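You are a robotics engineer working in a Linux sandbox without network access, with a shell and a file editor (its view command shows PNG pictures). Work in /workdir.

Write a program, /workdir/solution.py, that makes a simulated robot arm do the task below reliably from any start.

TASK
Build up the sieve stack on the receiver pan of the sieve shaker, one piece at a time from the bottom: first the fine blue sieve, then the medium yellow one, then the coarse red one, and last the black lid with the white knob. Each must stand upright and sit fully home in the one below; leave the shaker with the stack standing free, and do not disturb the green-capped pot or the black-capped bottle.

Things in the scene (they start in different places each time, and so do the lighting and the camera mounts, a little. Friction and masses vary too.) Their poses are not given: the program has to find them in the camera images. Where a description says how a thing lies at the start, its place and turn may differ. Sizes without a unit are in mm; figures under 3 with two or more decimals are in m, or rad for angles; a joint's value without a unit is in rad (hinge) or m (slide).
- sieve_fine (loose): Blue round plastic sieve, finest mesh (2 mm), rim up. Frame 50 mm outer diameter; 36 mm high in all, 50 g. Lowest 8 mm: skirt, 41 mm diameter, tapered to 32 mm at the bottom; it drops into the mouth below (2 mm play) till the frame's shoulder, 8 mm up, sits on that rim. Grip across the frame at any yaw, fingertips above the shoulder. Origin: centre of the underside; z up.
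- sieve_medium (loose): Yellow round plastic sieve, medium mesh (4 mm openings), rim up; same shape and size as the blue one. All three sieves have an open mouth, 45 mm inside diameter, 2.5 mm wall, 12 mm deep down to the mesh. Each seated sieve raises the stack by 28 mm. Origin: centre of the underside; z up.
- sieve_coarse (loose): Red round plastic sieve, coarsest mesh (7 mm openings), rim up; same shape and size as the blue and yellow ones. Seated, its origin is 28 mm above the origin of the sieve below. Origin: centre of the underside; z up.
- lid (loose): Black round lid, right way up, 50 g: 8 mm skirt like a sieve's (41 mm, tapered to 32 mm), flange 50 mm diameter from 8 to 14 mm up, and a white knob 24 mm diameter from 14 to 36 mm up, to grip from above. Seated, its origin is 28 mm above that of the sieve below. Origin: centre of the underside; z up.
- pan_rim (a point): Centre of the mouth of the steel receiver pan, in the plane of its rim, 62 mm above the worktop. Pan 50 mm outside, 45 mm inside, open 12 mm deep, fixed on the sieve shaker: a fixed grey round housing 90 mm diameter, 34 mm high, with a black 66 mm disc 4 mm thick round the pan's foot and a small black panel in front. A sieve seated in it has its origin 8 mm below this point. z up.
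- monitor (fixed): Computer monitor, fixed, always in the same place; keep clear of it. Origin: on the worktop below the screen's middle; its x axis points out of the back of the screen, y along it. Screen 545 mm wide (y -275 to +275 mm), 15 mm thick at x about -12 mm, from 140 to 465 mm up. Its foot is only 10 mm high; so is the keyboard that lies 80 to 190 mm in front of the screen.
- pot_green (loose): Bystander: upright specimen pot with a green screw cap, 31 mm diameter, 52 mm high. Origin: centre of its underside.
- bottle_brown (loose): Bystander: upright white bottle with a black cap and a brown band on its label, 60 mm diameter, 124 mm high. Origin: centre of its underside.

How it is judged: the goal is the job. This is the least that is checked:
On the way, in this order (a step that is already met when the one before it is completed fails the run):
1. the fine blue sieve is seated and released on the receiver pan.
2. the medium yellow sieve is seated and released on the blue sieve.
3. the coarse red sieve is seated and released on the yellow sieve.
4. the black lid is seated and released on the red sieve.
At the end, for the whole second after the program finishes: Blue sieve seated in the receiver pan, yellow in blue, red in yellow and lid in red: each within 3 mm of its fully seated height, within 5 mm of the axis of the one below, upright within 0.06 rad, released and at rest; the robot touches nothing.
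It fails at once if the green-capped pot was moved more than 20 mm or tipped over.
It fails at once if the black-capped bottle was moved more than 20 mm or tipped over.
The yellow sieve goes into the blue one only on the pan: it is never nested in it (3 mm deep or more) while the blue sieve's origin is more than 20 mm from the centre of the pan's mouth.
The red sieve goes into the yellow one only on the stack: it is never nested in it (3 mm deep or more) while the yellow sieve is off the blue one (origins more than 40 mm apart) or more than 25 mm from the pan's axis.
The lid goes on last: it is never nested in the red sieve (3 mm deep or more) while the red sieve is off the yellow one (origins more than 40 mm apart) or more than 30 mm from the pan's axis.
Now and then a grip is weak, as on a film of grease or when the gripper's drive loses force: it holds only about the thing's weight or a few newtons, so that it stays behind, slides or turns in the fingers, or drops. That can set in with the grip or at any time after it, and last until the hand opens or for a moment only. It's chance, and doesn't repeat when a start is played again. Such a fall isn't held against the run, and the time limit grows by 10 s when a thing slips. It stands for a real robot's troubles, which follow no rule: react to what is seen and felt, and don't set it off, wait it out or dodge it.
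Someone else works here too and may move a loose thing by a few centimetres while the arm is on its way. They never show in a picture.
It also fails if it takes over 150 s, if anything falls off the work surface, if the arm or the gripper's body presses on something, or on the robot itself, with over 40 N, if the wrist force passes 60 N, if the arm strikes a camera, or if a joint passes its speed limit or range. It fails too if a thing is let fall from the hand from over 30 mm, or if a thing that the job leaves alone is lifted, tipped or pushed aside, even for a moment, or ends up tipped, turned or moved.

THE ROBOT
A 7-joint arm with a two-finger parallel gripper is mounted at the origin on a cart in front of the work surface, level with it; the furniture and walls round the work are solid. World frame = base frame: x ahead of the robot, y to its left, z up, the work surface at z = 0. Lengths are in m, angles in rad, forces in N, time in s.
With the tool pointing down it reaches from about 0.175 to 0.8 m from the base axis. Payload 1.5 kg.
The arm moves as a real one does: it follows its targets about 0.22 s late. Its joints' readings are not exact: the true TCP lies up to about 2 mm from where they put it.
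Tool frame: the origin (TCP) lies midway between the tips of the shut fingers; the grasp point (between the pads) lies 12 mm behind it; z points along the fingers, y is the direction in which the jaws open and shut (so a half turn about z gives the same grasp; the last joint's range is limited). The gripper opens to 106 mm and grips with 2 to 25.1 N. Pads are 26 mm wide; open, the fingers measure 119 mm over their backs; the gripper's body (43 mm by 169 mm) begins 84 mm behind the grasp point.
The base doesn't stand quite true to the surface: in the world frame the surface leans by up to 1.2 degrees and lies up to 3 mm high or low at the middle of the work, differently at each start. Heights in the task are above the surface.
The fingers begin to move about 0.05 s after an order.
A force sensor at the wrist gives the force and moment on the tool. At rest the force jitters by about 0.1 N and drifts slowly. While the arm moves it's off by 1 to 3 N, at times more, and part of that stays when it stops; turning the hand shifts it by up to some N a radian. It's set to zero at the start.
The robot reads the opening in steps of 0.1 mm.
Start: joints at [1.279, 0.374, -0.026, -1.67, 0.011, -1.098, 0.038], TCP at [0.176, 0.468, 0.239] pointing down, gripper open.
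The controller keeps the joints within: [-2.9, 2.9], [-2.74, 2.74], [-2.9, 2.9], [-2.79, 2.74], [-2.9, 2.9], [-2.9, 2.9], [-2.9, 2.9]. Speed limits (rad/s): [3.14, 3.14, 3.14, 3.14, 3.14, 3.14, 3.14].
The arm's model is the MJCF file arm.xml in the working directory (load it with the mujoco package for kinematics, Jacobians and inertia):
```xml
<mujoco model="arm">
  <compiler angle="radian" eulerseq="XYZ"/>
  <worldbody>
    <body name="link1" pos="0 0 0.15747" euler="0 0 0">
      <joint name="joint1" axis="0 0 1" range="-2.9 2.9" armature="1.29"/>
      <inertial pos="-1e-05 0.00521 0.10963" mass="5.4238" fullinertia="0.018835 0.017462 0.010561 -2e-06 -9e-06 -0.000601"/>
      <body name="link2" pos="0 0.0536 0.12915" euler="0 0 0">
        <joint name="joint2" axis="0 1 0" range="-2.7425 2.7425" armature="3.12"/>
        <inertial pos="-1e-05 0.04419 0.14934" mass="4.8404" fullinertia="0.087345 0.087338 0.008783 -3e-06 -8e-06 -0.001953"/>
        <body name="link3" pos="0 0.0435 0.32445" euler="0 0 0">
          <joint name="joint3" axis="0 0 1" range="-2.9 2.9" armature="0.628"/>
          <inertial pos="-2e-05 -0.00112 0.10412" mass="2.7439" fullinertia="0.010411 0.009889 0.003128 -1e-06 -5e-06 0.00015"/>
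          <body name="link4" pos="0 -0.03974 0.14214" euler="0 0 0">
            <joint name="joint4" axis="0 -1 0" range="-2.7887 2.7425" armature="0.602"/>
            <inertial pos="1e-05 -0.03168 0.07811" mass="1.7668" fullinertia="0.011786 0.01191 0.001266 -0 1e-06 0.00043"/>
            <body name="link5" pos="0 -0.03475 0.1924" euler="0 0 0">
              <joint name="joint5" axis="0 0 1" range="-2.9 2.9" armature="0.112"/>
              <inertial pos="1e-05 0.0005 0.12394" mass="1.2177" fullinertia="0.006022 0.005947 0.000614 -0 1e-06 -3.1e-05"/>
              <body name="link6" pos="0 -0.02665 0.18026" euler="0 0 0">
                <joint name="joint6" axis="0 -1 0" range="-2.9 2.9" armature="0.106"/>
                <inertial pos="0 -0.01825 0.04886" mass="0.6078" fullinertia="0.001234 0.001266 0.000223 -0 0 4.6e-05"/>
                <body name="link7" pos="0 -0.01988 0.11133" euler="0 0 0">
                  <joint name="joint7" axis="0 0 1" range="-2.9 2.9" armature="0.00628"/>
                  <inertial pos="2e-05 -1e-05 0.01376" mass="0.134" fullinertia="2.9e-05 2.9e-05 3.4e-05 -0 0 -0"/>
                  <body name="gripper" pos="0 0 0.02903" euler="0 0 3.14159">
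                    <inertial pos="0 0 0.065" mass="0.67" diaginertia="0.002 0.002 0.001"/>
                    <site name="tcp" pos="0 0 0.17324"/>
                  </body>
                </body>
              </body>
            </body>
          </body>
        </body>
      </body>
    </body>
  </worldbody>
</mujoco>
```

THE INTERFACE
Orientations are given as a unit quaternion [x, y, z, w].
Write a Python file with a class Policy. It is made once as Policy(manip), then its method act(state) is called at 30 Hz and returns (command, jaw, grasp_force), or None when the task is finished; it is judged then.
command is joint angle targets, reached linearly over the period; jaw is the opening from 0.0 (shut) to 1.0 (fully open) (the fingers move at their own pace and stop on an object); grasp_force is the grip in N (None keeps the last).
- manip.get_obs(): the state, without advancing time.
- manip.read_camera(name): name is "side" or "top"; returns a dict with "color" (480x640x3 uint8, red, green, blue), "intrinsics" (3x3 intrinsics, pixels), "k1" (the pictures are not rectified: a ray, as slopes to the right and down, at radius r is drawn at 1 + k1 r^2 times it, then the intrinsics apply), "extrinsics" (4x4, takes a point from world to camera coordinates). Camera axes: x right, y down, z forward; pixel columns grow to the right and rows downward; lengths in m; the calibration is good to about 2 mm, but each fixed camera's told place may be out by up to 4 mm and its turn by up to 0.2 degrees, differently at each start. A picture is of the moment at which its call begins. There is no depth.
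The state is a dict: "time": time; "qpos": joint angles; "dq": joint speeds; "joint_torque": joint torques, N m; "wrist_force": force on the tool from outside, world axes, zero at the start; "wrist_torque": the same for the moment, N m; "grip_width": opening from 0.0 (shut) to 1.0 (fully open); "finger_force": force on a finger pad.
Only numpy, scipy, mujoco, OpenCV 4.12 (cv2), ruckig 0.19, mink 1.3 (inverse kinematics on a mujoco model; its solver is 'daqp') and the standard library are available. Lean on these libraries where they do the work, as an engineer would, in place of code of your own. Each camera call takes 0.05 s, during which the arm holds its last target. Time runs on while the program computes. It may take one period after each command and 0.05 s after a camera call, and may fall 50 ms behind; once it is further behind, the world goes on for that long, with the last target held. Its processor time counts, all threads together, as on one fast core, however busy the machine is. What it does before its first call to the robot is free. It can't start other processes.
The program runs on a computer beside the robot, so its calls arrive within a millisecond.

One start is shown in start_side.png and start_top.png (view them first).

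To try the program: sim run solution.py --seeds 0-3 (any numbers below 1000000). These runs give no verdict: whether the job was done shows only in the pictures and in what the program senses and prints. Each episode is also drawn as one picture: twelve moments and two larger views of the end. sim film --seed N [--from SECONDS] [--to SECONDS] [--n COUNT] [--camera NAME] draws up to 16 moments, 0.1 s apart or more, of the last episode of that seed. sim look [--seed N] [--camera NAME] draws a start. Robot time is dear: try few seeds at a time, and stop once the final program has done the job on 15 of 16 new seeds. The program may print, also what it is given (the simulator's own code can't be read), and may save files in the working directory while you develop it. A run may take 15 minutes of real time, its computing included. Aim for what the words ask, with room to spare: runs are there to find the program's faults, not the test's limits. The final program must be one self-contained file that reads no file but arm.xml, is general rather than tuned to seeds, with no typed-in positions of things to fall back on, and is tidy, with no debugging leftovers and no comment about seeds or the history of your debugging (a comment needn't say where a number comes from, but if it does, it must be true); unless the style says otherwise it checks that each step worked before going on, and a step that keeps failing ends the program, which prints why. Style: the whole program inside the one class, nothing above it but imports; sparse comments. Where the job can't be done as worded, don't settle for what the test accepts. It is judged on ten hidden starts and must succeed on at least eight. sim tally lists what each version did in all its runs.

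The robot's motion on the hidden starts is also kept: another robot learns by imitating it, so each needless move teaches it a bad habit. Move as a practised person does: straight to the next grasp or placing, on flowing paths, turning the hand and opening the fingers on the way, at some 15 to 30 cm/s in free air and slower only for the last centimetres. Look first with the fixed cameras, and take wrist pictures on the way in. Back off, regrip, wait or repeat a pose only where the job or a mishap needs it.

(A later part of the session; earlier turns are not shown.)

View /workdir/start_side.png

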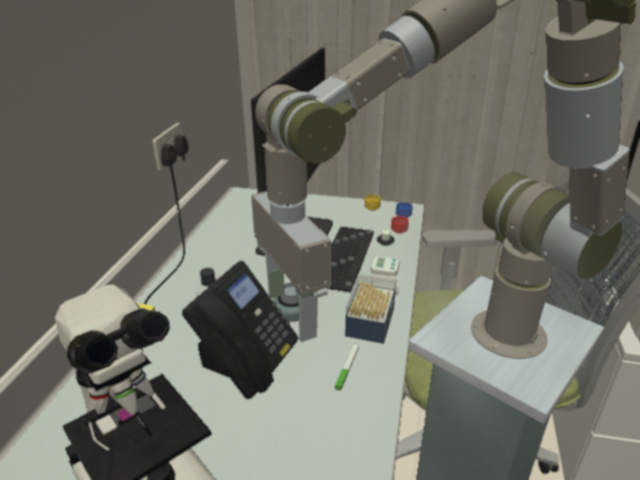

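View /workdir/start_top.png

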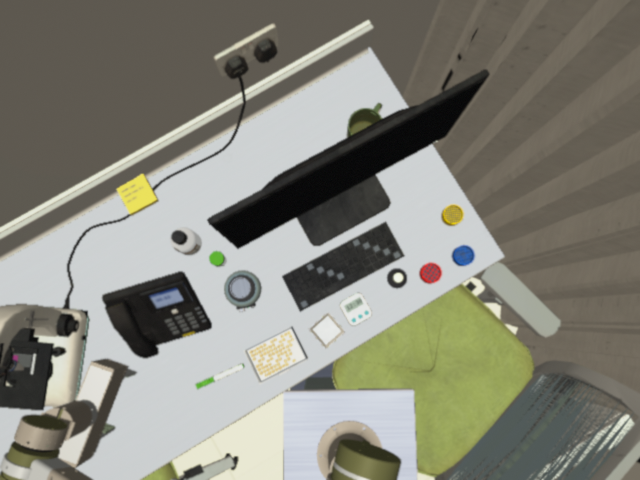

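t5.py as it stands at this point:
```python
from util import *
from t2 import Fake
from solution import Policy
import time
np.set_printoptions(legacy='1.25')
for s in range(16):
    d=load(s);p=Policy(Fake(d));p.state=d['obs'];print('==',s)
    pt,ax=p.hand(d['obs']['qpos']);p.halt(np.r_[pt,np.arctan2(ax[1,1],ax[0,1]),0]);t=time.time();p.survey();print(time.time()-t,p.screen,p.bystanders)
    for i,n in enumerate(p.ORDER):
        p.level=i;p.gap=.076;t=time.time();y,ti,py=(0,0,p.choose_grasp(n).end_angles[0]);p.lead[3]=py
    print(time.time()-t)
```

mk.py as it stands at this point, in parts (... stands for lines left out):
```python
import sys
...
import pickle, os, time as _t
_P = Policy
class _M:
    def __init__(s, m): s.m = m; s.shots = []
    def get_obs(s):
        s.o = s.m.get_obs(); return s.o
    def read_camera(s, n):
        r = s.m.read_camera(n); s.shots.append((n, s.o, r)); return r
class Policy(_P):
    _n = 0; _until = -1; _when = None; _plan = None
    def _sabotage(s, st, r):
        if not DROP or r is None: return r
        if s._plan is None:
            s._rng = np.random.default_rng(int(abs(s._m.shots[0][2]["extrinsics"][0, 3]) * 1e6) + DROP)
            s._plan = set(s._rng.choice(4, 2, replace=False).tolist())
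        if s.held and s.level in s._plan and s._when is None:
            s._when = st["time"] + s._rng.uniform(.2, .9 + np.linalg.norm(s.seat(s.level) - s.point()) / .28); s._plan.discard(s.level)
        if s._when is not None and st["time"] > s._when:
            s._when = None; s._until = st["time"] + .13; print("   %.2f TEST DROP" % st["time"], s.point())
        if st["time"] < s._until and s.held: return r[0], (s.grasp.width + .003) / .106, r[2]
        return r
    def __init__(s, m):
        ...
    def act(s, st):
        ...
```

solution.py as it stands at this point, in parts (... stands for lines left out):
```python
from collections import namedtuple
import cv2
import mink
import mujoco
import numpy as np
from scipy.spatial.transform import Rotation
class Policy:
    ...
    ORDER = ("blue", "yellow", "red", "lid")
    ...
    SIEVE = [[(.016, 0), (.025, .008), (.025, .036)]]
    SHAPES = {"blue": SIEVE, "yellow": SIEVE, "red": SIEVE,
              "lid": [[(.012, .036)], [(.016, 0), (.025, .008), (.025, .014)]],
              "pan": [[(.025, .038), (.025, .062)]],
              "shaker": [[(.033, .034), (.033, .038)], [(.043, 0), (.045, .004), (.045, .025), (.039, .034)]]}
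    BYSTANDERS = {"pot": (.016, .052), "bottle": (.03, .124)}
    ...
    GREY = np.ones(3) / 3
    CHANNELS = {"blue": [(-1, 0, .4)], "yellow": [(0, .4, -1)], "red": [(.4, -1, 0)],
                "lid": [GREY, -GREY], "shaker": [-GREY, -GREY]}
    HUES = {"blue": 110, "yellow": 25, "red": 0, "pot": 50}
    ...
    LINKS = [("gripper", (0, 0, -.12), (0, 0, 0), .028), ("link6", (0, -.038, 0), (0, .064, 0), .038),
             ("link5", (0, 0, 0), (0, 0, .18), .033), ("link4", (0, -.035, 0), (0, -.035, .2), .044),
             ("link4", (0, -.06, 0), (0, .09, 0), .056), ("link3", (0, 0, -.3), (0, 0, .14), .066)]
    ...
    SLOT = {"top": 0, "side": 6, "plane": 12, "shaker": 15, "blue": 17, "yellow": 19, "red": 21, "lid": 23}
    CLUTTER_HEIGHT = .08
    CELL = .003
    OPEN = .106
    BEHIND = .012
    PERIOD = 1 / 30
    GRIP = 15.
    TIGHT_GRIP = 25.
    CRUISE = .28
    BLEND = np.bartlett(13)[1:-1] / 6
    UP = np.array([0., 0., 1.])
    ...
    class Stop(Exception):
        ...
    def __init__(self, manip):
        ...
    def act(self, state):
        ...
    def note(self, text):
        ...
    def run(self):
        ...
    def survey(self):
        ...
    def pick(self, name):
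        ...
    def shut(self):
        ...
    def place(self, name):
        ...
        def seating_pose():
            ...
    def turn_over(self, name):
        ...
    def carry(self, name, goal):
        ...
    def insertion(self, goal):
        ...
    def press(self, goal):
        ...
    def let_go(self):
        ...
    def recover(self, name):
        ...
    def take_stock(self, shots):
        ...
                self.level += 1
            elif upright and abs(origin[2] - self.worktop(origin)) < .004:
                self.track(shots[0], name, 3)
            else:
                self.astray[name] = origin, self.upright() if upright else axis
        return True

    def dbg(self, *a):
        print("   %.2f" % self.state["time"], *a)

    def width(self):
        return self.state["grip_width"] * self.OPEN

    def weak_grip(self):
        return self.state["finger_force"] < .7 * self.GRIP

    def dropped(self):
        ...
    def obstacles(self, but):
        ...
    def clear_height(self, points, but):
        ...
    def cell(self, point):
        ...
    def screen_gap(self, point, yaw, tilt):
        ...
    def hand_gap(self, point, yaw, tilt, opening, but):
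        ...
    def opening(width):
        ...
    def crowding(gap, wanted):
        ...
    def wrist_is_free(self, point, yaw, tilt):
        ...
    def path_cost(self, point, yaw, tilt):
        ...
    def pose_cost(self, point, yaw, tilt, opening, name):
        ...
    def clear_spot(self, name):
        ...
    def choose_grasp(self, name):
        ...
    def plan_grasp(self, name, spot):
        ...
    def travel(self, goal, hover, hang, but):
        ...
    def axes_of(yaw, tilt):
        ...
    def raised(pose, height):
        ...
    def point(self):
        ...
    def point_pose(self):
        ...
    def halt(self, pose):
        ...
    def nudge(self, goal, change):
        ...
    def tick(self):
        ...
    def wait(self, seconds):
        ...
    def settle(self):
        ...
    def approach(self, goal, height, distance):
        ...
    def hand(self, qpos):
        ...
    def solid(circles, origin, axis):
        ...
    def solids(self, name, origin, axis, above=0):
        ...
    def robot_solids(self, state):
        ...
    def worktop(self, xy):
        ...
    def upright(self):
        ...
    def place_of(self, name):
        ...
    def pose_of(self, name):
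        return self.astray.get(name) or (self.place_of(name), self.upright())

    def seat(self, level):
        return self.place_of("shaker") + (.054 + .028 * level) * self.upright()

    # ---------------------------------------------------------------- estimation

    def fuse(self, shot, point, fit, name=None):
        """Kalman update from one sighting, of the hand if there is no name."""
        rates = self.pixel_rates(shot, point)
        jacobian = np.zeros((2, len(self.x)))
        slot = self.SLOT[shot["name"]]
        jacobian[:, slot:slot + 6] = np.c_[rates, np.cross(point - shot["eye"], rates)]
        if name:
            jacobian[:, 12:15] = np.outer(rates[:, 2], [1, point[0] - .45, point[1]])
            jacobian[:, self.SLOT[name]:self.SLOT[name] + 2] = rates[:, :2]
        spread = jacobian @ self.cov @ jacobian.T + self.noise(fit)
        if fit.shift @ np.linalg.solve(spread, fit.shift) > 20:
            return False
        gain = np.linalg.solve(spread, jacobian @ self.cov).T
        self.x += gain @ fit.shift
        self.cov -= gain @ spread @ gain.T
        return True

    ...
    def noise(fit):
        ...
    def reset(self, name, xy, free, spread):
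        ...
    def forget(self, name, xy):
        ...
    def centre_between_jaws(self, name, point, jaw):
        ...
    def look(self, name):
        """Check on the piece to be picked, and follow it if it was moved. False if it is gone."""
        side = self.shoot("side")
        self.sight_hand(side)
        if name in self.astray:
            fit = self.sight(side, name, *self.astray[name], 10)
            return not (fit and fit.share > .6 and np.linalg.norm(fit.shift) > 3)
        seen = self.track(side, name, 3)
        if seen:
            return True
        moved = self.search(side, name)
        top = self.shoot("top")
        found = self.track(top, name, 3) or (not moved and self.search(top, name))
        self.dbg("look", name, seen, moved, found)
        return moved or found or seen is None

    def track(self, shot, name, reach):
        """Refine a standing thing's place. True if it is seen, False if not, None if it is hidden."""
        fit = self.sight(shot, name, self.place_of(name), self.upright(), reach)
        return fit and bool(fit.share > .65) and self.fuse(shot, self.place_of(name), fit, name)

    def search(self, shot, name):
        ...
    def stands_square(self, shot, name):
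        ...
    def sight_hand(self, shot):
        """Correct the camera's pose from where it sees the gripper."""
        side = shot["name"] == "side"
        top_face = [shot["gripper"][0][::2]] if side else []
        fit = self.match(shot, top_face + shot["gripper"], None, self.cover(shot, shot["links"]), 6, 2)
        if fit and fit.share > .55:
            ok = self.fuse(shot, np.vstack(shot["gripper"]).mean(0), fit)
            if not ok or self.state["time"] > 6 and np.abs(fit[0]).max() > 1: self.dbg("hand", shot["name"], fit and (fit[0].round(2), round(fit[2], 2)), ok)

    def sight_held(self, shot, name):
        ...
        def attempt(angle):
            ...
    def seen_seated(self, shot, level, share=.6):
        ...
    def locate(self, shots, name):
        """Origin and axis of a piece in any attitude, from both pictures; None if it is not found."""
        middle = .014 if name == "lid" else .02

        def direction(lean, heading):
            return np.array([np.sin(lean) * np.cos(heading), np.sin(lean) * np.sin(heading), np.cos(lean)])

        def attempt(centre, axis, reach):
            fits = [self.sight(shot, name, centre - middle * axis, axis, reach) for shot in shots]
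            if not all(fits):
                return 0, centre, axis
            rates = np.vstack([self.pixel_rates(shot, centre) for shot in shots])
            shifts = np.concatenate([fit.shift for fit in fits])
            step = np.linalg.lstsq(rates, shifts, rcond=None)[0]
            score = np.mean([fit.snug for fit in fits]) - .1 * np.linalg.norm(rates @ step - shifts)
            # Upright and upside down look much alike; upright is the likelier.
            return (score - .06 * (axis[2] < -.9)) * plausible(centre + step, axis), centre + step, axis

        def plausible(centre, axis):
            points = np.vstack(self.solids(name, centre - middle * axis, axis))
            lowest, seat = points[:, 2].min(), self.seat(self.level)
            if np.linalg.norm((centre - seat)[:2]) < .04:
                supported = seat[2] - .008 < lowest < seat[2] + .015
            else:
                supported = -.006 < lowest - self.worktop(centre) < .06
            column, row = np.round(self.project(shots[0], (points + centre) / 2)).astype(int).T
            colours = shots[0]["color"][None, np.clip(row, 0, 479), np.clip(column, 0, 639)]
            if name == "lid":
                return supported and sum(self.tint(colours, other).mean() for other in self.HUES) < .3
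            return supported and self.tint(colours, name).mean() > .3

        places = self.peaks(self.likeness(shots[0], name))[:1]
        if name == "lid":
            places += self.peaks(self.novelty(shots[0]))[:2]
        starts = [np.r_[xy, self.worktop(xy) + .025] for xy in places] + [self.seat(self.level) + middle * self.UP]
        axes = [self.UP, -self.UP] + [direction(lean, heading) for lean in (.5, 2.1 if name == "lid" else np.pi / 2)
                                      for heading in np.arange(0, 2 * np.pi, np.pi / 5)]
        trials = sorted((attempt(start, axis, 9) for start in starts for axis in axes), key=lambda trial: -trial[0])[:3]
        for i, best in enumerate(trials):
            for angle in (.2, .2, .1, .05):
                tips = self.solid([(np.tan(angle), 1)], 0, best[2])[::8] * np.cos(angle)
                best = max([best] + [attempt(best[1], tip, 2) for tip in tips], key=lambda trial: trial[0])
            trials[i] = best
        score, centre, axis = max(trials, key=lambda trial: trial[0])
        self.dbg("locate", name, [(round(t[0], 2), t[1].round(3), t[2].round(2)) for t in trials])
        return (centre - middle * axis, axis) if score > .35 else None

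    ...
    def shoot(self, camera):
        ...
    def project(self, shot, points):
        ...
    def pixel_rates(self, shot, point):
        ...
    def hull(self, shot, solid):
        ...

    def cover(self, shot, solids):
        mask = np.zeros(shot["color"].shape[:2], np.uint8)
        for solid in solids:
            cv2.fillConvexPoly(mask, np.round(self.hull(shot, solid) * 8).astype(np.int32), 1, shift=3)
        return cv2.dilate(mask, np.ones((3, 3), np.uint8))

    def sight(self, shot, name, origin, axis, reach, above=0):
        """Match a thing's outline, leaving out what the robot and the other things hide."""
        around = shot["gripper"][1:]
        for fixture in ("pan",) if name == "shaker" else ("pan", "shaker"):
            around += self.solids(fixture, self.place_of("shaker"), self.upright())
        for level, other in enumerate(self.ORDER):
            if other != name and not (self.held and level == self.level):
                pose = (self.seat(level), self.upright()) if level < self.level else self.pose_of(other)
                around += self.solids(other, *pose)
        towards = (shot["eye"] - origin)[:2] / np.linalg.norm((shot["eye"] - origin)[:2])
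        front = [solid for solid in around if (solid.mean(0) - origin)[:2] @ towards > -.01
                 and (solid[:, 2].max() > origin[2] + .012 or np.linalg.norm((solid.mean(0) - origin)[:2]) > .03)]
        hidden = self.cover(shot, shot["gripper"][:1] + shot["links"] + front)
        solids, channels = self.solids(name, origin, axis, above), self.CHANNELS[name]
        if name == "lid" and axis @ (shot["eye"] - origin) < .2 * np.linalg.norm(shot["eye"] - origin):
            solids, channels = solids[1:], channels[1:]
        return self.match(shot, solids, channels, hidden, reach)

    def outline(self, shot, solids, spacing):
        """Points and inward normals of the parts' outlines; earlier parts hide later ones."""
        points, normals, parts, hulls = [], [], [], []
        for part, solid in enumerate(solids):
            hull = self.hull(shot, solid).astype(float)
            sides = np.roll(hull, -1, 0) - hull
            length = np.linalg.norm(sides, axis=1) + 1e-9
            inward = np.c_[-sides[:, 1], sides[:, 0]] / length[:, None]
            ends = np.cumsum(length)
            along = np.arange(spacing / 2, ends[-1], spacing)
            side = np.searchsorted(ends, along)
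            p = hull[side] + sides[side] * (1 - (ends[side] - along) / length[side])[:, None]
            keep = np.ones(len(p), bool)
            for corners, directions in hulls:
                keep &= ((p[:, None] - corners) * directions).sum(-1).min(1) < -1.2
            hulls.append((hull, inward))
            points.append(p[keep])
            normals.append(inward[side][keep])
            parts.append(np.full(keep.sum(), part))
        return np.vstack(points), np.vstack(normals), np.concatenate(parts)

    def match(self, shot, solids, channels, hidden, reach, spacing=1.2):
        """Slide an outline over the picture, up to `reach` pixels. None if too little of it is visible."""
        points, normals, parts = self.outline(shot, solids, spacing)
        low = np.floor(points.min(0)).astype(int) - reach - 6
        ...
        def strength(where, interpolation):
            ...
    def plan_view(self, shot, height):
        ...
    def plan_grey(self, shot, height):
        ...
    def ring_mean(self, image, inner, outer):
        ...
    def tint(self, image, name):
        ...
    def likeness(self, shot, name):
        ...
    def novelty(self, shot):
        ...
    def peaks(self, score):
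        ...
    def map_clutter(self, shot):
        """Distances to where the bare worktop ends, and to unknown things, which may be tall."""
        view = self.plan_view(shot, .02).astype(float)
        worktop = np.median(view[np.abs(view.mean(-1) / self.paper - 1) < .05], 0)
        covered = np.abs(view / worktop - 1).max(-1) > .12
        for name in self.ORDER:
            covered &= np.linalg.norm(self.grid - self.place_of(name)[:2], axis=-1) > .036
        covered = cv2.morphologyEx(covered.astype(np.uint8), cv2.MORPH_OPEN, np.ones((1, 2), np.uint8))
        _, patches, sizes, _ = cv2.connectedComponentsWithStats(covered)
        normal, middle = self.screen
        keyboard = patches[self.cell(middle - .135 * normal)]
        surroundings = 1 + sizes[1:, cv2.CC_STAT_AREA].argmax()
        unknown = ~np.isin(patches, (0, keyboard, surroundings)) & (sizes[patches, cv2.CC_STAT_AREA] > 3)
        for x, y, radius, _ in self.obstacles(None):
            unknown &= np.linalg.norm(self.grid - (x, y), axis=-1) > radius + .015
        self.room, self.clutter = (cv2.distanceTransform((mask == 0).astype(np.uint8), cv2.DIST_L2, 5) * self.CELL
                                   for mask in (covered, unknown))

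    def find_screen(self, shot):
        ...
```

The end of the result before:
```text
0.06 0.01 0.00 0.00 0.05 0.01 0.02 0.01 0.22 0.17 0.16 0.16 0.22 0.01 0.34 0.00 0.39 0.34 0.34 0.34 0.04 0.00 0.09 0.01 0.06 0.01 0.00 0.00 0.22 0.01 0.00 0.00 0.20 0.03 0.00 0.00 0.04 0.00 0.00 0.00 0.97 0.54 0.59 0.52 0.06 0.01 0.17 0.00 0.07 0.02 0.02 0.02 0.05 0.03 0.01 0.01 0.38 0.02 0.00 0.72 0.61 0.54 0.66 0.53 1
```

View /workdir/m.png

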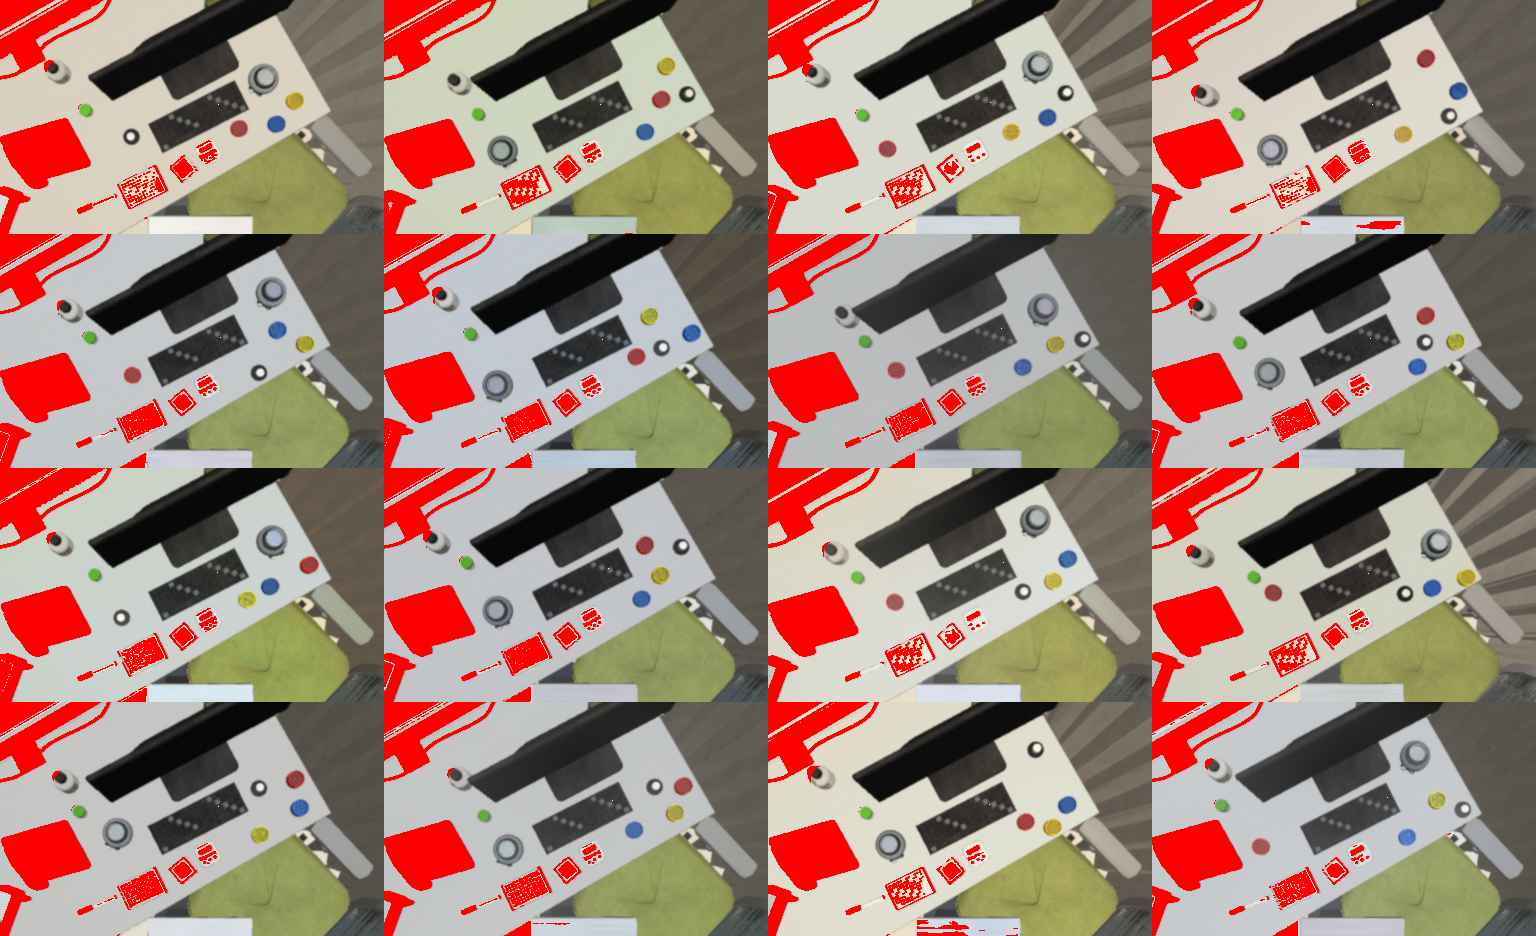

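```bash
cd /workdir; python - <<'E'
import re
s=open('solution.py').read()
def R(a,b):
    global s
    assert a in s,a
    s=s.replace(a,b)
R('''        keyboard = patches[self.cell(middle - .135 * normal)]
''','''        in_front = np.linalg.norm(self.grid - (middle - .135 * normal), axis=-1) < .09
        keyboard = np.bincount(patches[in_front], covered[in_front]).argmax()
''')
R('''            ok = self.fuse(shot, np.vstack(shot["gripper"]).mean(0), fit)
''','''            self.fuse(shot, np.vstack(shot["gripper"]).mean(0), fit)
''')
R('''    def dbg(self, *a):
        print("   %.2f" % self.state["time"], *a)

''','')
s=''.join(l for l in s.splitlines(True) if 'self.dbg(' not in l)
open('solution.py','w').write(s)
E
sed -n 1,560p solution.py
```

```text
from collections import namedtuple

import cv2
import mink
import mujoco
import numpy as np
from scipy.spatial.transform import Rotation


class Policy:
    """Stacks three sieves and a lid on the shaker's pan. Things are located by fitting their
    outlines in the two cameras, whose poses are corrected from sightings of the gripper."""

    ORDER = ("blue", "yellow", "red", "lid")
    # Round things as lists of convex parts, each a list of (radius, height) circles.
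    SIEVE = [[(.016, 0), (.025, .008), (.025, .036)]]
    SHAPES = {"blue": SIEVE, "yellow": SIEVE, "red": SIEVE,
              "lid": [[(.012, .036)], [(.016, 0), (.025, .008), (.025, .014)]],
              "pan": [[(.025, .038), (.025, .062)]],
              "shaker": [[(.033, .034), (.033, .038)], [(.043, 0), (.045, .004), (.045, .025), (.039, .034)]]}
    BYSTANDERS = {"pot": (.016, .052), "bottle": (.03, .124)}
    # Per part, the RGB weights of a channel in which it is brighter than its surroundings.
    GREY = np.ones(3) / 3
    CHANNELS = {"blue": [(-1, 0, .4)], "yellow": [(0, .4, -1)], "red": [(.4, -1, 0)],
                "lid": [GREY, -GREY], "shaker": [-GREY, -GREY]}
    HUES = {"blue": 110, "yellow": 25, "red": 0, "pot": 50}
    # Bulk of the arm as (body, end, end, radius) cylinders.
    LINKS = [("gripper", (0, 0, -.12), (0, 0, 0), .028), ("link6", (0, -.038, 0), (0, .064, 0), .038),
             ("link5", (0, 0, 0), (0, 0, .18), .033), ("link4", (0, -.035, 0), (0, -.035, .2), .044),
             ("link4", (0, -.06, 0), (0, .09, 0), .056), ("link3", (0, 0, -.3), (0, 0, .14), .066)]
    # Estimator state: two camera pose errors, the worktop plane, then each thing's x and y.
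    SLOT = {"top": 0, "side": 6, "plane": 12, "shaker": 15, "blue": 17, "yellow": 19, "red": 21, "lid": 23}
    CLUTTER_HEIGHT = .08
    CELL = .003
    OPEN = .106
    BEHIND = .012
    PERIOD = 1 / 30
    GRIP = 15.
    TIGHT_GRIP = 25.
    CRUISE = .28
    BLEND = np.bartlett(13)[1:-1] / 6
    UP = np.array([0., 0., 1.])

    # An outline's offset in pixels, the offset's information matrix, the share of the visible
    # outline that lies on edges, and a finer measure of the same.
    Fit = namedtuple("Fit", "shift info share snug")
    Grasp = namedtuple("Grasp", "cost pose width hang spot end_angles")

    class Stop(Exception):
        pass

    def __init__(self, manip):
        cv2.setNumThreads(1)
        self.manip = manip
        self.model = mujoco.MjModel.from_xml_path("arm.xml")
        self.data = mujoco.MjData(self.model)
        self.arm = mink.Configuration(self.model)
        self.tool_task = mink.FrameTask("tcp", "site", position_cost=1, orientation_cost=.3)
        self.posture_task = mink.PostureTask(self.model, cost=[0, 0, .02, 0, 0, 0, 0])
        self.posture_task.set_target(np.zeros(7))
        self.limits = [mink.ConfigurationLimit(self.model)]
        self.x = np.zeros(25)
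        self.cov = np.diag(np.square([.003] * 3 + [.002] * 3 + [.003] * 3 + [.002] * 3
                                     + [.003, .012, .012] + [.05] * 10))
        self.grid = np.stack(np.meshgrid(np.arange(.1, .8, self.CELL), np.arange(-.55, .6, self.CELL),
                                         indexing="ij"), -1)
        self.level = 0
        self.bystanders = {}
        self.astray = {}
        self.bumps = []
        self.held = None
        self.gap = self.OPEN
        self.script = self.run()

    def act(self, state):
        self.state = state
        try:
            return next(self.script, None)
        except self.Stop as reason:
            print(f"Stopped: {reason}")
            return None

    def note(self, text):
        print(f"{self.state['time']:5.1f} s: {text}")

    # ---------------------------------------------------------------- the job

    def run(self):
        self.arm.update(self.state["qpos"])
        point, axes = self.hand(self.state["qpos"])
        self.halt(np.r_[point, np.arctan2(axes[1, 1], axes[0, 1]), 0])
        self.survey()
        setbacks = dict.fromkeys(self.ORDER, 0)
        while self.level < len(self.ORDER):
            name = self.ORDER[self.level]
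            trouble = yield from self.pick(name)
            if not trouble:
                trouble = yield from (self.place(name) if self.grasp.spot is None else self.turn_over(name))
            if trouble:
                self.note(f"{name}: {trouble}")
                setbacks[name] += 1
                yield from self.let_go()
                if setbacks[name] > 6:
                    yield from self.settle()
                    raise self.Stop(f"{name} keeps failing: {trouble}")
                yield from self.recover(name)
            else:
                self.level += 1
                self.bumps = []
                self.note(f"{name} is seated")

    def survey(self):
        top, side = self.shoot("top"), self.shoot("side")
        self.first = top
        self.paper = float(np.percentile(cv2.cvtColor(self.plan_view(top, 0), cv2.COLOR_RGB2GRAY), 80))
        self.sight_hand(top)
        self.sight_hand(side)
        self.screen = self.find_screen(top)
        for name in self.BYSTANDERS:
            self.bystanders[name] = self.peaks(self.likeness(top, name))[0]
        for name in ("shaker",) + self.ORDER:
            for xy in self.peaks(self.likeness(top, name)):
                self.forget(name, xy)
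                if self.track(top, name, 4):
                    break
            else:
                raise self.Stop(f"cannot find {name} in the top picture")
        for name in ("shaker",) + self.ORDER:
            self.track(side, name, 4)
        self.view_direction = np.arctan2(*(self.place_of("shaker") - side["eye"])[1::-1])
        self.bearings = [np.arctan2(*self.place_of(name)[1::-1]) for name in ("shaker",) + self.ORDER]
        self.map_clutter(top)

    def pick(self, name):
        """Grasp a piece, following it if it is moved. Returns what went wrong, if anything."""
        for _ in range(4):
            grasp = self.grasp = self.choose_grasp(name)
            goal, self.gap = grasp.pose, self.opening(grasp.width)
            far = np.linalg.norm((goal - self.point_pose())[:2]) > .3
            fallen = name in self.astray
            hover = max(.056, self.clear_height(goal[None], name)[0] + .018 - goal[2]) if fallen else .056
            self.travel(goal, hover, .018, name)
            self.route += [(goal, .04)] if fallen else [(self.raised(goal, .026), .11), (goal, .055)]
            for distance in (.13, 0) if far else (0,):
                if not (yield from self.approach(goal, hover - .004, distance)):
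                    return "the hand met something on the way"
                before = self.pose_of(name)[0]
                if not self.look(name):
                    self.halt(self.pose)
                    return "not seen where it was"
                change = self.pose_of(name)[0] - before
                if np.linalg.norm(change[:2]) > (.012 if distance else .006):
                    self.note(f"{name} has moved {np.linalg.norm(change) * 1000:.0f} mm")
                    if not distance:
                        self.halt(self.pose)
                    break
                goal = self.nudge(goal, change)
            else:
                break
        else:
            return "keeps moving"

        rest = self.state["wrist_force"]
        while self.route or self.point()[2] > goal[2] + .003:
            yield from self.tick()
            if self.state["wrist_force"][2] - rest[2] > 7:
                self.halt(self.raised(self.point_pose(), .005))
                self.bumps += [goal[3]] * (name in self.astray)
                return "a finger landed on something"
        yield from self.shut()
        if abs(self.width() - grasp.width) > .004:
            self.gap = self.opening(grasp.width)
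            yield from self.wait(.2)
            return "the grasp missed"

        point, axes = self.hand(self.state["qpos"])
        if name not in self.astray:
            self.centre_between_jaws(name, point, axes[:, 1])
            shot = self.shoot("side")
            self.sight_hand(shot)
            self.track(shot, name, 4)
        origin, axis = self.pose_of(name)
        self.held = {"origin": (origin - point) @ axes * [1, 0, 1], "axis": axis @ axes, "weak": False}
        return None

    def shut(self):
        self.gap = 0
        widths = [self.width()]
        while len(widths) < 6 or (len(widths) < 30 and widths[-3] - widths[-1] > .001):
            yield from self.tick()
            widths.append(self.width())

    def place(self, name):
        """Carry the held piece to the stack and seat it. Returns what went wrong, if anything."""
        angles = np.array(self.grasp.end_angles)

        def seating_pose():
            return np.r_[self.seat(self.level) - self.axes_of(*angles) @ self.held["origin"], angles]

        goal = seating_pose()
        yield from self.carry(name, goal)
        if self.dropped():
            return "slipped from the hand"
        shot = self.shoot("side")
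        self.sight_hand(shot)
        self.track(shot, "shaker", 3)
        angles[1] += self.sight_held(shot, name)
        change = seating_pose() - goal
        if np.linalg.norm(change) > .003:
            self.note(f"{name} has shifted in the fingers")
            goal = seating_pose()
            self.halt(self.pose)
            self.route = [(self.raised(goal, max(.026, self.pose[2] - goal[2])), .05)] + self.insertion(goal)
        else:
            goal = self.nudge(goal, change[:3])

        for _ in range(4):
            push = yield from self.press(goal)
            if self.dropped():
                return "slipped from the hand"
            if push is not None and abs(self.point()[2] - goal[2]) < .003:
                break
            shot = self.shoot("side")
            if self.seen_seated(shot, self.level):
                break
            self.note(f"{name} is not home yet")
            angles[1] += self.sight_held(shot, name)
            if push is not None and np.linalg.norm(push[:2]) > .6 * push[2]:
                self.x[self.SLOT["shaker"]:][:2] += .002 * push[:2] / np.linalg.norm(push[:2])
            goal = seating_pose()
            self.route = [(self.raised(self.lead, .012), .05), (self.raised(goal, .018), .05)] + self.insertion(goal)
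            yield from self.wait(.6)
        else:
            return "does not go home"

        yield from self.let_go()
        if name == self.ORDER[-1]:
            yield from self.settle()
        shot = self.shoot("side")
        self.sight_hand(shot)
        for other in self.ORDER[self.level + 1:]:
            if other not in self.astray and self.track(shot, other, 3) is False:
                self.search(shot, other)
        if self.seen_seated(shot, self.level) is False:
            return "not seen in its seat"
        self.astray.pop(name, None)
        return None

    def turn_over(self, name):
        """Roll a toppled piece towards upright and set it down on clear worktop."""
        axes = self.axes_of(*self.grasp.end_angles)
        turned = np.vstack(self.solids(name, axes @ self.held["origin"], axes @ self.held["axis"]))
        goal = np.r_[self.grasp.spot + max(-turned[:, 2].min(), .019) * self.UP, self.grasp.end_angles]
        yield from self.carry(name, goal)
        if not self.dropped():
            yield from self.press(goal)
            self.forget(name, goal[:2])
        return "turned over after a fall"

    def carry(self, name, goal):
        """Lift the piece and bring it over the goal, taking hold afresh if the grip gives at lift-off."""
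        start = self.lead
        self.travel(goal, .04, self.grasp.hang, name)
        self.route += self.insertion(goal)
        route, weak = list(self.route), 0
        for _ in range(7):
            yield from self.tick()
            weak = weak + 1 if self.weak_grip() else 0
            if weak > 3:
                self.note(f"{name}: weak grip, taking hold again")
                self.halt(start)
                self.gap = self.grasp.width + .014
                yield from self.wait(.35)
                yield from self.shut()
                self.route = route
                break
        if not (yield from self.approach(goal, .036, 0)) and not self.dropped():
            raise self.Stop(f"the hand met something while carrying {name}")

    def insertion(self, goal):
        return [(self.raised(goal, .016), .07), (self.raised(goal, .005), .03), (self.raised(goal, -.006), .012)]

    def press(self, goal):
        """Go on down until the piece meets resistance, and return that force."""
        forces = [self.state["wrist_force"]]
        while not self.dropped() and (self.route or np.ptp(self.trail[:, 2]) > 1e-5):
            yield from self.tick()
            rest = np.median(forces, 0)
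            if self.state["wrist_force"][2] - rest[2] > (2.5 if self.point()[2] < goal[2] + .014 else 5):
                self.halt(np.r_[self.pose[:2], self.point()[2], self.pose[3:]])
                yield from self.wait(.1)
                return self.state["wrist_force"] - rest
            forces = forces[-14:] + [self.state["wrist_force"]]
        if self.dropped():
            self.halt(self.point_pose())
        else:
            yield from self.wait(.2)
        return None

    def let_go(self):
        """Open the fingers and start straight up, unless they are clear of everything already."""
        low = self.lead[2] < self.clear_height(self.lead[None], None)[0] + self.BEHIND
        if self.held:
            self.gap = self.opening(self.grasp.width)
            self.held = None
            yield from self.wait(.1)
        self.route = [(self.raised(self.lead, .055), .14)] if low else []
        while self.route:
            yield from self.tick()

    def recover(self, name):
        """Find out where the pieces are after a setback."""
        yield from self.settle()
        side = self.shoot("side")
        self.astray.pop(name, None)
        stack_stands = self.level == 0 or self.seen_seated(side, self.level - 1)
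        before = self.place_of(name)
        if stack_stands and (self.track(side, name, 3) or self.search(side, name)):
            place = self.place_of(name)
            if self.stands_square(side, name) and (np.linalg.norm(place - before) < .008
                                                   or self.room[self.cell(place)] > .04):
                return

        # Fold the arm back, out of both cameras' way.
        self.travel(np.r_[.27, 0, .28, -np.pi / 3, 0], 0, .018, None)
        yield from self.settle()
        for _ in range(4):
            shots = self.shoot("top"), self.shoot("side")
            if self.take_stock(shots):
                return
            yield from self.wait(.5)
        raise self.Stop("a piece is lost from sight")

    def take_stock(self, shots):
        """Establish how far the stack stands and where every other piece lies."""
        while self.level and not self.seen_seated(shots[1], self.level - 1):
            self.level -= 1
        self.astray = {}
        for level, name in list(enumerate(self.ORDER))[self.level:]:
            if all(self.stands_square(shot, name) and self.track(shot, name, 3) for shot in shots):
                continue
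            if level == self.level and all(self.seen_seated(shot, level, .85) for shot in shots):
                self.note(f"{name} is seated")
                self.level += 1
                continue
            pose = self.locate(shots, name)
            if pose is None:
                self.note(f"{name} is not in sight")
                return False
            origin, axis = pose
            self.forget(name, origin[:2])
            self.note(f"{name} lies at {origin.round(3)}, {np.degrees(np.arccos(axis[2])):.0f} degrees from upright")
            upright = axis[2] > np.cos(.12)
            if upright and level == self.level and np.all(np.abs(origin - self.seat(level)) < (.005, .005, .003)):
                self.level += 1
            elif upright and abs(origin[2] - self.worktop(origin)) < .004:
                self.track(shots[0], name, 3)
            else:
                self.astray[name] = origin, self.upright() if upright else axis
        return True

    def width(self):
        return self.state["grip_width"] * self.OPEN

    def weak_grip(self):
        return self.state["finger_force"] < .7 * self.GRIP

    def dropped(self):
        slack = .004 if self.state["finger_force"] < .3 else .014
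        return self.held is not None and self.width() < self.grasp.width - slack

    # ---------------------------------------------------------------- planning

    def obstacles(self, but):
        """Upright cylinders as (x, y, radius, top)."""
        things = [(self.place_of("shaker"), .053, .036), (self.place_of("shaker"), .025, .062 + .028 * self.level)]
        things += [(xy, *self.BYSTANDERS[name]) for name, xy in self.bystanders.items()]
        for name in self.ORDER[self.level:]:
            if name != but:
                points = np.vstack(self.solids(name, *self.pose_of(name)))
                things.append((points.mean(0), .03 if name in self.astray else .025,
                               points[:, 2].max() - self.worktop(points[0])))
        return np.array([(*at[:2], radius, self.worktop(at) + height) for at, radius, height in things])

    def clear_height(self, points, but):
        """Height at which the hand's lowest point safely passes over each of the points."""
        things = self.obstacles(but)
        near = np.linalg.norm(points[:, None, :2] - things[:, :2], axis=-1) < things[:, 2] + .055
        free = np.where(self.clutter[self.cell(points)] < .05, self.CLUTTER_HEIGHT + .015, .055)
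        return np.maximum(np.where(near, things[:, 3] + .022, -1).max(1), self.worktop(points.T) + free)

    def cell(self, point):
        steps = np.round((point[..., :2] - self.grid[0, 0]) / self.CELL)
        return tuple(np.moveaxis(np.clip(steps, 0, np.array(self.grid.shape[:2]) - 1).astype(int), -1, 0))

    def screen_gap(self, point, yaw, tilt):
        """Distance from the screen to the gripper's body and the wrist."""
        normal, middle = self.screen
        lean = np.moveaxis(np.einsum("...ij,i->...j", self.axes_of(yaw, tilt)[..., :2, :], normal), -1, 0)
        body = .0215 * np.abs(lean[0]) + .0845 * np.abs(lean[1]) + np.maximum(-.09 * lean[2], -.16 * lean[2])
        turn = np.arctan2(normal[1], normal[0]) - np.arctan2(point[1], point[0])
        wrist = -.3 * lean[2] + .038 * abs(np.cos(turn)) + .084 * max(np.sin(turn), 0)
        return normal @ (middle - point[:2]) - np.maximum(body, wrist)

    def hand_gap(self, point, yaw, tilt, opening, but):
        """Distance from the open fingers, the gripper's body and the wrist to the things standing round."""
        things = self.obstacles(but)
        x, y, radius, top = things[np.linalg.norm(things[:, :2] - point[:2], axis=1) > .02].T
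        axes = self.axes_of(yaw, tilt)
        sections = [(back, .013, opening / 2, opening / 2 + .007) for back in (-self.BEHIND, .02, .05)]
        sections += [(back, .0215, 0, .0845) for back in (.084, .125, .16)] + [(.22, .035, 0, .035), (.3, .08, 0, .08)]
        gaps = []
        for back, half_width, inner, outer in sections:
            centre = point - back * axes[..., 2]
            dx, dy = x - centre[..., :1], y - centre[..., 1:2]
            along = np.abs(dx * axes[..., :1, 1] + dy * axes[..., 1:2, 1])
            across = np.abs(dy * axes[..., :1, 1] - dx * axes[..., 1:2, 1])
            flat = np.hypot(along - np.clip(along, inner, outer), np.maximum(across - half_width, 0))
            bottom = centre[..., 2] - half_width * np.abs(axes[..., 2, 0])
            gaps.append(np.maximum(flat - radius, bottom[..., None] - top).min(-1))
            for side in (-outer, outer):
                flat = self.clutter[self.cell(centre + side * axes[..., 1])] - half_width
                gaps.append(np.maximum(np.maximum(flat, 0), bottom - self.worktop(point) - self.CLUTTER_HEIGHT))
        return np.min(gaps, 0)

    @staticmethod
    def opening(width):
        return max(width + .026, .056)

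    @staticmethod
    def crowding(gap, wanted):
        return 10 * np.maximum(1 - gap / wanted, 0) ** 2

    def wrist_is_free(self, point, yaw, tilt):
        """Whether the wrist's joints keep clear of their limits and their singularity, elbow up."""
        shoulder, upper_arm, forearm = .287, .467, .373
        axes = self.axes_of(yaw, tilt)
        x, y, z = np.moveaxis(point - .3 * axes[..., 2], -1, 0)
        bearing, radius = np.arctan2(y, x), np.hypot(x, y)
        span = np.hypot(radius, z - shoulder)
        bend = (span ** 2 + forearm ** 2 - upper_arm ** 2) / (2 * span * forearm)
        pitch = np.arctan2(radius, z - shoulder) + np.arccos(np.clip(bend, -1, 1))
        along = np.stack([np.sin(pitch) * np.cos(bearing), np.sin(pitch) * np.sin(bearing), np.cos(pitch)], -1)
        seen = np.einsum("...i,...ij->...j", along, axes)
        sideways = axes[..., 1, 2] * np.cos(bearing) - axes[..., 0, 2] * np.sin(bearing)
        level = bearing - yaw - np.pi / 2
        last = level + (np.arctan2(-seen[..., 1], seen[..., 0]) - level + np.pi) % (2 * np.pi) - np.pi
        outwards = np.einsum("...i,...i->...", np.cross(along, axes[..., 2])[..., :2],
                             np.stack([-np.sin(bearing), np.cos(bearing)], -1))
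        # A strongly tilted wrist must also stay over the work.
        astride = (np.abs(tilt) > .3) & ((bearing < min(self.bearings) - .05) | (bearing > max(self.bearings) + .05))
        return (np.abs(last) < 2.6) & (outwards > .25 - .15 * np.abs(sideways)) & (bend < .98) & ~astride

    def path_cost(self, point, yaw, tilt):
        return self.crowding(self.screen_gap(point, yaw, tilt), .025) + 1e3 * ~self.wrist_is_free(point, yaw, tilt)

    def pose_cost(self, point, yaw, tilt, opening, name):
        cost = self.path_cost(point, yaw, tilt) + self.crowding(self.hand_gap(point, yaw, tilt, opening, name), .018)
        return cost + 1.5 * np.abs(tilt) + tilt ** 2 + .3 * np.sin(yaw - self.view_direction) ** 2

    def clear_spot(self, name):
        things = self.obstacles(name)
        room = (np.linalg.norm(self.grid[..., None, :] - things[:, :2], axis=-1) - things[:, 2]).min(-1)
        room = np.minimum(np.minimum(room, self.room), (self.screen[1] - self.grid) @ self.screen[0] - .07)
        bearing = np.arctan2(self.grid[..., 1], self.grid[..., 0])
        room[(bearing < min(self.bearings)) | (bearing > max(self.bearings))
             | (np.linalg.norm(self.grid, axis=-1) < .35)] = 0
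        xy = self.peaks(np.minimum(room, .07) - .02 * np.linalg.norm(self.grid - self.place_of(name)[:2], axis=-1))[0]
        return np.r_[xy, self.worktop(xy)]

    def choose_grasp(self, name):
        lean = np.arccos(min(self.pose_of(name)[1][2], 1))
        options = [self.plan_grasp(name, None)] if lean < (.8 if name == "lid" else 1.9) else []
        if lean > .3 and not (options and options[0].cost < 6):
            options.append(self.plan_grasp(name, self.clear_spot(name)))
        grasp = min(options, key=lambda option: option.cost)
        if grasp.cost > 40:
            raise self.Stop(f"{name} lies where the hand cannot take it")
        return grasp

    def plan_grasp(self, name, spot):
        """The hand's heading and tilt for picking a piece and for putting it on the stack, or down on
        `spot`. A leaning piece is taken with the jaws across its lean and rolled by tilting the hand."""
        origin, axis = self.pose_of(name)
        lean = np.arccos(min(axis[2], 1))
        leaning = lean > .1
        if name == "lid":
            width, height = (.024, .031) if lean < .8 else (.05, .009)
        else:
            width, height = .05, .027 if lean < 1.9 else .013
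        point = origin + height * axis
        point[2] = max(point[2], self.worktop(point) + .025)
        end = self.seat(self.level) + height * self.UP if spot is None else spot + .025 * self.UP

        headings = self.lead[3] + np.radians(np.arange(-120, 121, 15 if leaning else 6))
        across = np.arctan2(axis[1], axis[0]) + np.pi * np.arange(-1.5, 2)
        tilts = np.radians(np.arange(-56, 57, 8) if leaning else np.arange(-15, 16, 3))
        pick, place, tilt, end_tilt = np.meshgrid(across if .6 < lean < 2.9 else headings, headings, tilts,
                                                  [0] if spot is None else tilts, indexing="ij", sparse=True)
        roll = np.arctan2(np.cos(pick) * axis[1] - np.sin(pick) * axis[0], axis[2]) if leaning else 0
        if spot is None:
            end_tilt = tilt + roll
            cost = 1e3 * (np.abs(end_tilt) > 1)
        else:
            # What lean is left decides whether it drops upright, onto its side or back on its head.
            left = np.arccos(np.cos(tilt + roll - end_tilt))
            sideways = np.sin(place - np.arctan2(spot[1], spot[0])) ** 2
            cost = left + (left > (1.05 if name == "lid" else .62)) * (6 + 2 * sideways) + 6 * (left > 2)
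        askew = np.cos(pick) * axis[0] + np.sin(pick) * axis[1]
        for yaw in self.bumps:
            cost = cost + 10 * (np.abs(np.sin(pick - yaw)) < .35)
        cost = (cost + 30 * askew ** 2 + .3 * (pick - self.lead[3]) ** 2 + .4 * (place - pick) ** 2
                + self.pose_cost(point, pick, tilt, self.opening(width), name)
                + self.pose_cost(end, place, end_tilt, self.opening(width), name))
        for share in (.33, .67):
            cost += self.path_cost(point + share * (end - point), pick + share * (place - pick),
                                   tilt + share * (end_tilt - tilt))
        best = np.unravel_index(cost.argmin(), cost.shape)
        pick, place, tilt, end_tilt = (np.broadcast_to(angle, cost.shape)[best] for angle in (pick, place, tilt, end_tilt))
        if not leaning:
            point[2] += .013 * abs(np.sin(tilt))
        return self.Grasp(cost[best], np.r_[point, pick, tilt], width, .037 if leaning else height, spot,
                          (place, end_tilt))

    def travel(self, goal, hover, hang, but):
        """Route to `hover` above the goal: straight in plan, and pulled taut over what stands between."""
        start = self.lead
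        share = np.linspace(0, 1, 41)
        poses = start + share[:, None] * (goal - start)
        height = self.clear_height(poses, but) + hang
        height[0] = max(height[0], start[2])
        height[-1] = max(height[-1], goal[2] + hover)
        poses[:, 2] = height
        self.route = [(poses[0], .18)]
        i = 0
        while i < len(share) - 1:
            slopes = (height[i + 1:] - height[i]) / (share[i + 1:] - share[i])
            i += 1 + np.flatnonzero(slopes > slopes.max() - 1e-6)[-1]
            self.route.append((poses[i], self.CRUISE))
        self.route.append((self.raised(goal, hover), .2))

    # ---------------------------------------------------------------- motion
    # A pose is the grasp point, the heading of the jaw axis and the hand's tilt about that axis.

    @staticmethod
    def axes_of(yaw, tilt):
        yaw, tilt = np.broadcast_arrays(yaw, tilt)
        jaw = np.stack([np.cos(yaw), np.sin(yaw), 0 * yaw], -1)
        across = np.stack([-np.sin(yaw), np.cos(yaw), 0 * yaw], -1)
        along = np.sin(tilt)[..., None] * across - np.cos(tilt)[..., None] * np.array([0, 0, 1])
        return np.stack([np.cross(jaw, along), jaw, along], -1)

    @staticmethod
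    def raised(pose, height):
        return pose + [0, 0, height, 0, 0]

    def point(self):
        return self.hand(self.state["qpos"])[0]

    def point_pose(self):
```

```bash
cd /workdir; python - <<'E'
s=open('solution.py').read()
def R(a,b):
    global s
    assert a in s,a
    s=s.replace(a,b)
def between(a,b,new):
    global s
    i=s.index(a);j=s.index(b,i);s=s[:i]+new+s[j:]
R('''        """Open the fingers and start straight up, unless they are clear of everything already."""
        low = self.lead[2] < self.clear_height(self.lead[None], None)[0] + self.BEHIND
''','''        """Open the fingers and start straight up."""
''')
R(", .14)] if low else []",", .14)]")
between("    def sight(self","    def outline",'''    def sight(self, shot, name, origin, axis, reach, above=0):
        """Match a thing's outline, leaving out what the robot and the other things hide."""
        towards = shot["eye"] - origin
        towards /= np.linalg.norm(towards)

        def in_front(solid):
            offset = (solid.mean(0) - origin)[:2]
            return (offset @ towards[:2] > -.01 * np.linalg.norm(towards[:2])
                    and (solid[:, 2].max() > origin[2] + .012 or np.linalg.norm(offset) > .03))

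        fixtures = [solid for fixture in ("pan", "shaker") if fixture != name
                    for solid in self.solids(fixture, self.place_of("shaker"), self.upright())]
        pieces = []
        for level, other in enumerate(self.ORDER):
            if other != name and not (self.held and level == self.level):
                pose = (self.seat(level), self.upright()) if level < self.level else self.pose_of(other)
                pieces += self.solids(other, *pose)
        front = list(filter(in_front, shot["gripper"][1:] + fixtures + pieces))
        hidden = self.cover(shot, shot["gripper"][:1] + shot["links"] + front + (pieces if reach > 20 else []))
        solids, channels = self.solids(name, origin, axis, above), self.CHANNELS[name]
        if name == "lid" and axis @ towards < .2:
            solids, channels = solids[1:], channels[1:]
        fit = self.match(shot, solids, channels, hidden, reach)
        if fit and name in self.ORDER:
            inside = np.zeros_like(hidden)
            cv2.fillConvexPoly(inside, np.round(self.hull(shot, solids[-1]) + fit.shift).astype(np.int32), 1)
            if not self.has_colour(shot["color"][None, inside > hidden], name):
                return fit._replace(share=0, snug=0)
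        return fit

    def has_colour(self, pixels, name):
        if not pixels.size:
            return False
        if name == "lid":
            return sum(self.tint(pixels, other).mean() for other in self.HUES) < .35
        return self.tint(pixels, name).mean() > .3

''')
between("        def plausible(centre","        places = self.peaks",'''        def supported(centre, axis):
            lowest, seat = np.vstack(self.solids(name, centre - middle * axis, axis))[:, 2].min(), self.seat(self.level)
            if np.linalg.norm((centre - seat)[:2]) < .04:
                return seat[2] - .008 < lowest < seat[2] + .015
            return -.006 < lowest - self.worktop(centre) < .06

''')
R("plausible(centre","supported(centre")
R("def fuse(self, shot, point, fit, name=None):","def fuse(self, shot, point, fit, name=None, gate=20):")
R("np.linalg.solve(spread, fit.shift) > 20","np.linalg.solve(spread, fit.shift) > gate")
R("def track(self, shot, name, reach):","def track(self, shot, name, reach, gate=20):")
R("self.fuse(shot, self.place_of(name), fit, name)","self.fuse(shot, self.place_of(name), fit, name, gate)")
R("seen = self.track(side, name, 3)","seen = self.track(side, name, 3, gate=10)")
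R('''        pick, place, tilt, end_tilt = (np.broadcast_to(angle, cost.shape)[best] for angle in (pick, place, tilt, end_tilt))''','''        pick, place, tilt, end_tilt = (np.broadcast_to(a, cost.shape)[best] for a in (pick, place, tilt, end_tilt))''')
R('''                self.bumps += [goal[3]] * (name in self.astray)
''','''                if fallen:
                    self.bumps.append(goal[3])
''')
R('''    def hand_gap(self''','''    def hand_gap(self''')
R('''        sections = [(back''','''        # Cross-sections: distance behind the grasp point, half width, and extent along the jaw axis.
        sections = [(back''')
R("self.paper","self.white")
R('''        self.level = 0
        self.bystanders = {}
        self.astray = {}
        self.bumps = []
''','''        self.level = 0  # pieces on the stack
        self.bystanders = {}
        self.astray = {}  # origin and axis of pieces that do not stand on the worktop
        self.bumps = []  # jaw headings at which a finger met something
''')
open('solution.py','w').write(s)
m=open('mk.py').read()
m=m.replace("    def _sabotage",'''    _cmin = 1; _cmax = 0
    def has_colour(s, px, name):
        r = _P.has_colour(s, px, name)
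        if px.size and name != "lid" and not s.astray and .15 < s.tint(px, name).mean() < .5 and s.route: print("   tint", name, s.tint(px, name).mean())
        return r
    def press(s, goal):
        r = yield from _P.press(s, goal)
        print("   %.2f touch" % s.state["time"], s.point() - goal[:3], r); return r
    def _sabotage''')
open('mk.py','w').write(m)
E
awk 'length>120' solution.py; python t5.py >/dev/null && python mk.py solution.py 2 && sim run dev.py --seeds 13,14,17 | grep -v "is seated"
```

```text
seed 13: ran (61.16 s, 2.01 s of it while the program computed)
  peaks (forces smoothed over 0.04 s; joint_speed as a share of its limit): {'wrist_N': 9.28, 'joint_speed': 0.57}; upsets: ['sieve_fine was moved 32 mm at 2.2 s']
  printed:
      2.7 s: blue has moved 33 mm
       6.22 TEST DROP [0.3702 0.1116 0.1245]
       6.29 pad 0.4 w 50.9 [0.3693 0.1208 0.1244]
      6.5 s: blue: slipped from the hand
      9.2 s: blue lies at [0.364 0.159 0.002], 3 degrees from upright
       12.42 pad 15.0 w 48.9 [0.3646 0.1585 0.0294]
       14.77 touch [ 0.0001  0.0001 -0.    ] [-2.0059 -0.479  10.59  ]
       22.55 touch [ 0.0003  0.0002 -0.0001] [-2.1623 -0.4468  8.9284]
       29.28 TEST DROP [0.3704 0.197  0.1768]
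       29.35 pad 0.0 w 50.0 [0.3682 0.2032 0.1774]
       29.53 touch [ 0.0029 -0.0036  0.0306] None
     29.5 s: red: slipped from the hand
     32.2 s: red lies at [0.368 0.216 0.119], 36 degrees from upright
       36.42 pad 15.0 w 49.6 [0.3588 0.229  0.1412]
       39.37 touch [0.0003 0.0003 0.0008] [-1.421  -0.8992  8.1948]
       46.82 touch [0.0004 0.0002 0.0022] [-0.1989 -0.2198  4.2936]
     47.9 s: lid: not seen in its seat
     51.5 s: lid lies at [0.355 0.229 0.145], 26 degrees from upright
       58.71 touch [0.0012 0.001  0.0022] [-1.7182 -0.2327  6.7732]
    log 0.08286
seed 14: ran (51.2 s, 0.78 s of it while the program computed)
  peaks (forces smoothed over 0.04 s; joint_speed as a share of its limit): {'wrist_N': 8.66, 'joint_speed': 0.53}
  printed:
       5.50 TEST DROP [ 0.4886 -0.2928  0.0722]
       5.57 pad 0.3 w 50.9 [ 0.4882 -0.2892  0.076 ]
      5.8 s: blue: slipped from the hand
      8.5 s: blue lies at [ 0.496 -0.275  0.025], 90 degrees from upright
       13.08 pad 15.0 w 50.3 [ 0.5055 -0.3004  0.0264]
       16.65 touch [ 0.0003 -0.001   0.0025] [-0.1857  0.8974  5.2383]
     16.6 s: blue: turned over after a fall
       24.55 touch [ 0.0002  0.0002 -0.0013] [-2.1711 -0.3762  9.5942]
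       30.82 TEST DROP [0.3742 0.2058 0.1466]
       30.88 pad 0.0 w 50.5 [0.3734 0.2118 0.1462]
     30.9 s: yellow has shifted in the fingers
       31.13 touch [ 0.0012 -0.0005 -0.0004] None
     31.1 s: yellow: slipped from the hand
       37.58 pad 15.0 w 49.1 [ 0.4377 -0.1708  0.0291]
       40.83 touch [ 0.0007 -0.0004  0.002 ] [-0.0485 -1.3593  5.4043]
       48.75 touch [0.0012 0.0004 0.0001] [ 0.1365 -0.635   5.5203]
    log 0.08184
seed 17: ran (31.88 s, 0.2 s of it while the program computed)
  peaks (forces smoothed over 0.04 s; joint_speed as a share of its limit): {'wrist_N': 7.58, 'joint_speed': 0.28}
  printed:
       tint blue 0.4791666666666667
       7.23 touch [ 0.0002 -0.0002 -0.0004] [-1.3235  1.1754  8.1503]
       10.12 TEST DROP [ 0.456  -0.2613  0.024 ]
       10.18 pad 0.4 w 50.9 [ 0.456  -0.2613  0.0241]
       10.35 pad 25.0 w 49.9 [ 0.454  -0.2604  0.0343]
     11.2 s: yellow has shifted in the fingers
       12.93 touch [ 0.0001 -0.0001  0.0005] [-1.4303  0.6917  6.421 ]
       15.65 pad 15.0 w 48.8 [ 0.5292 -0.312   0.0237]
       15.92 TEST DROP [ 0.5277 -0.3109  0.0247]
       15.98 pad 0.0 w 49.6 [ 0.5272 -0.3107  0.0266]
     16.2 s: red: slipped from the hand
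       19.33 pad 15.0 w 48.8 [ 0.5295 -0.312   0.0226]
       21.88 touch [ 0.0003 -0.0001  0.0001] [-0.7287  0.5421  3.9499]
       29.43 touch [ 0.0004 -0.0002  0.0001] [-1.48    0.9133  6.9257]
    log 0.07853
seed 13 drawn, picture: /workdir/pics/film_51_13.png
seed 14 drawn, picture: /workdir/pics/film_51_14.png
seed 17 drawn, picture: /workdir/pics/film_51_17.png
3 run
```

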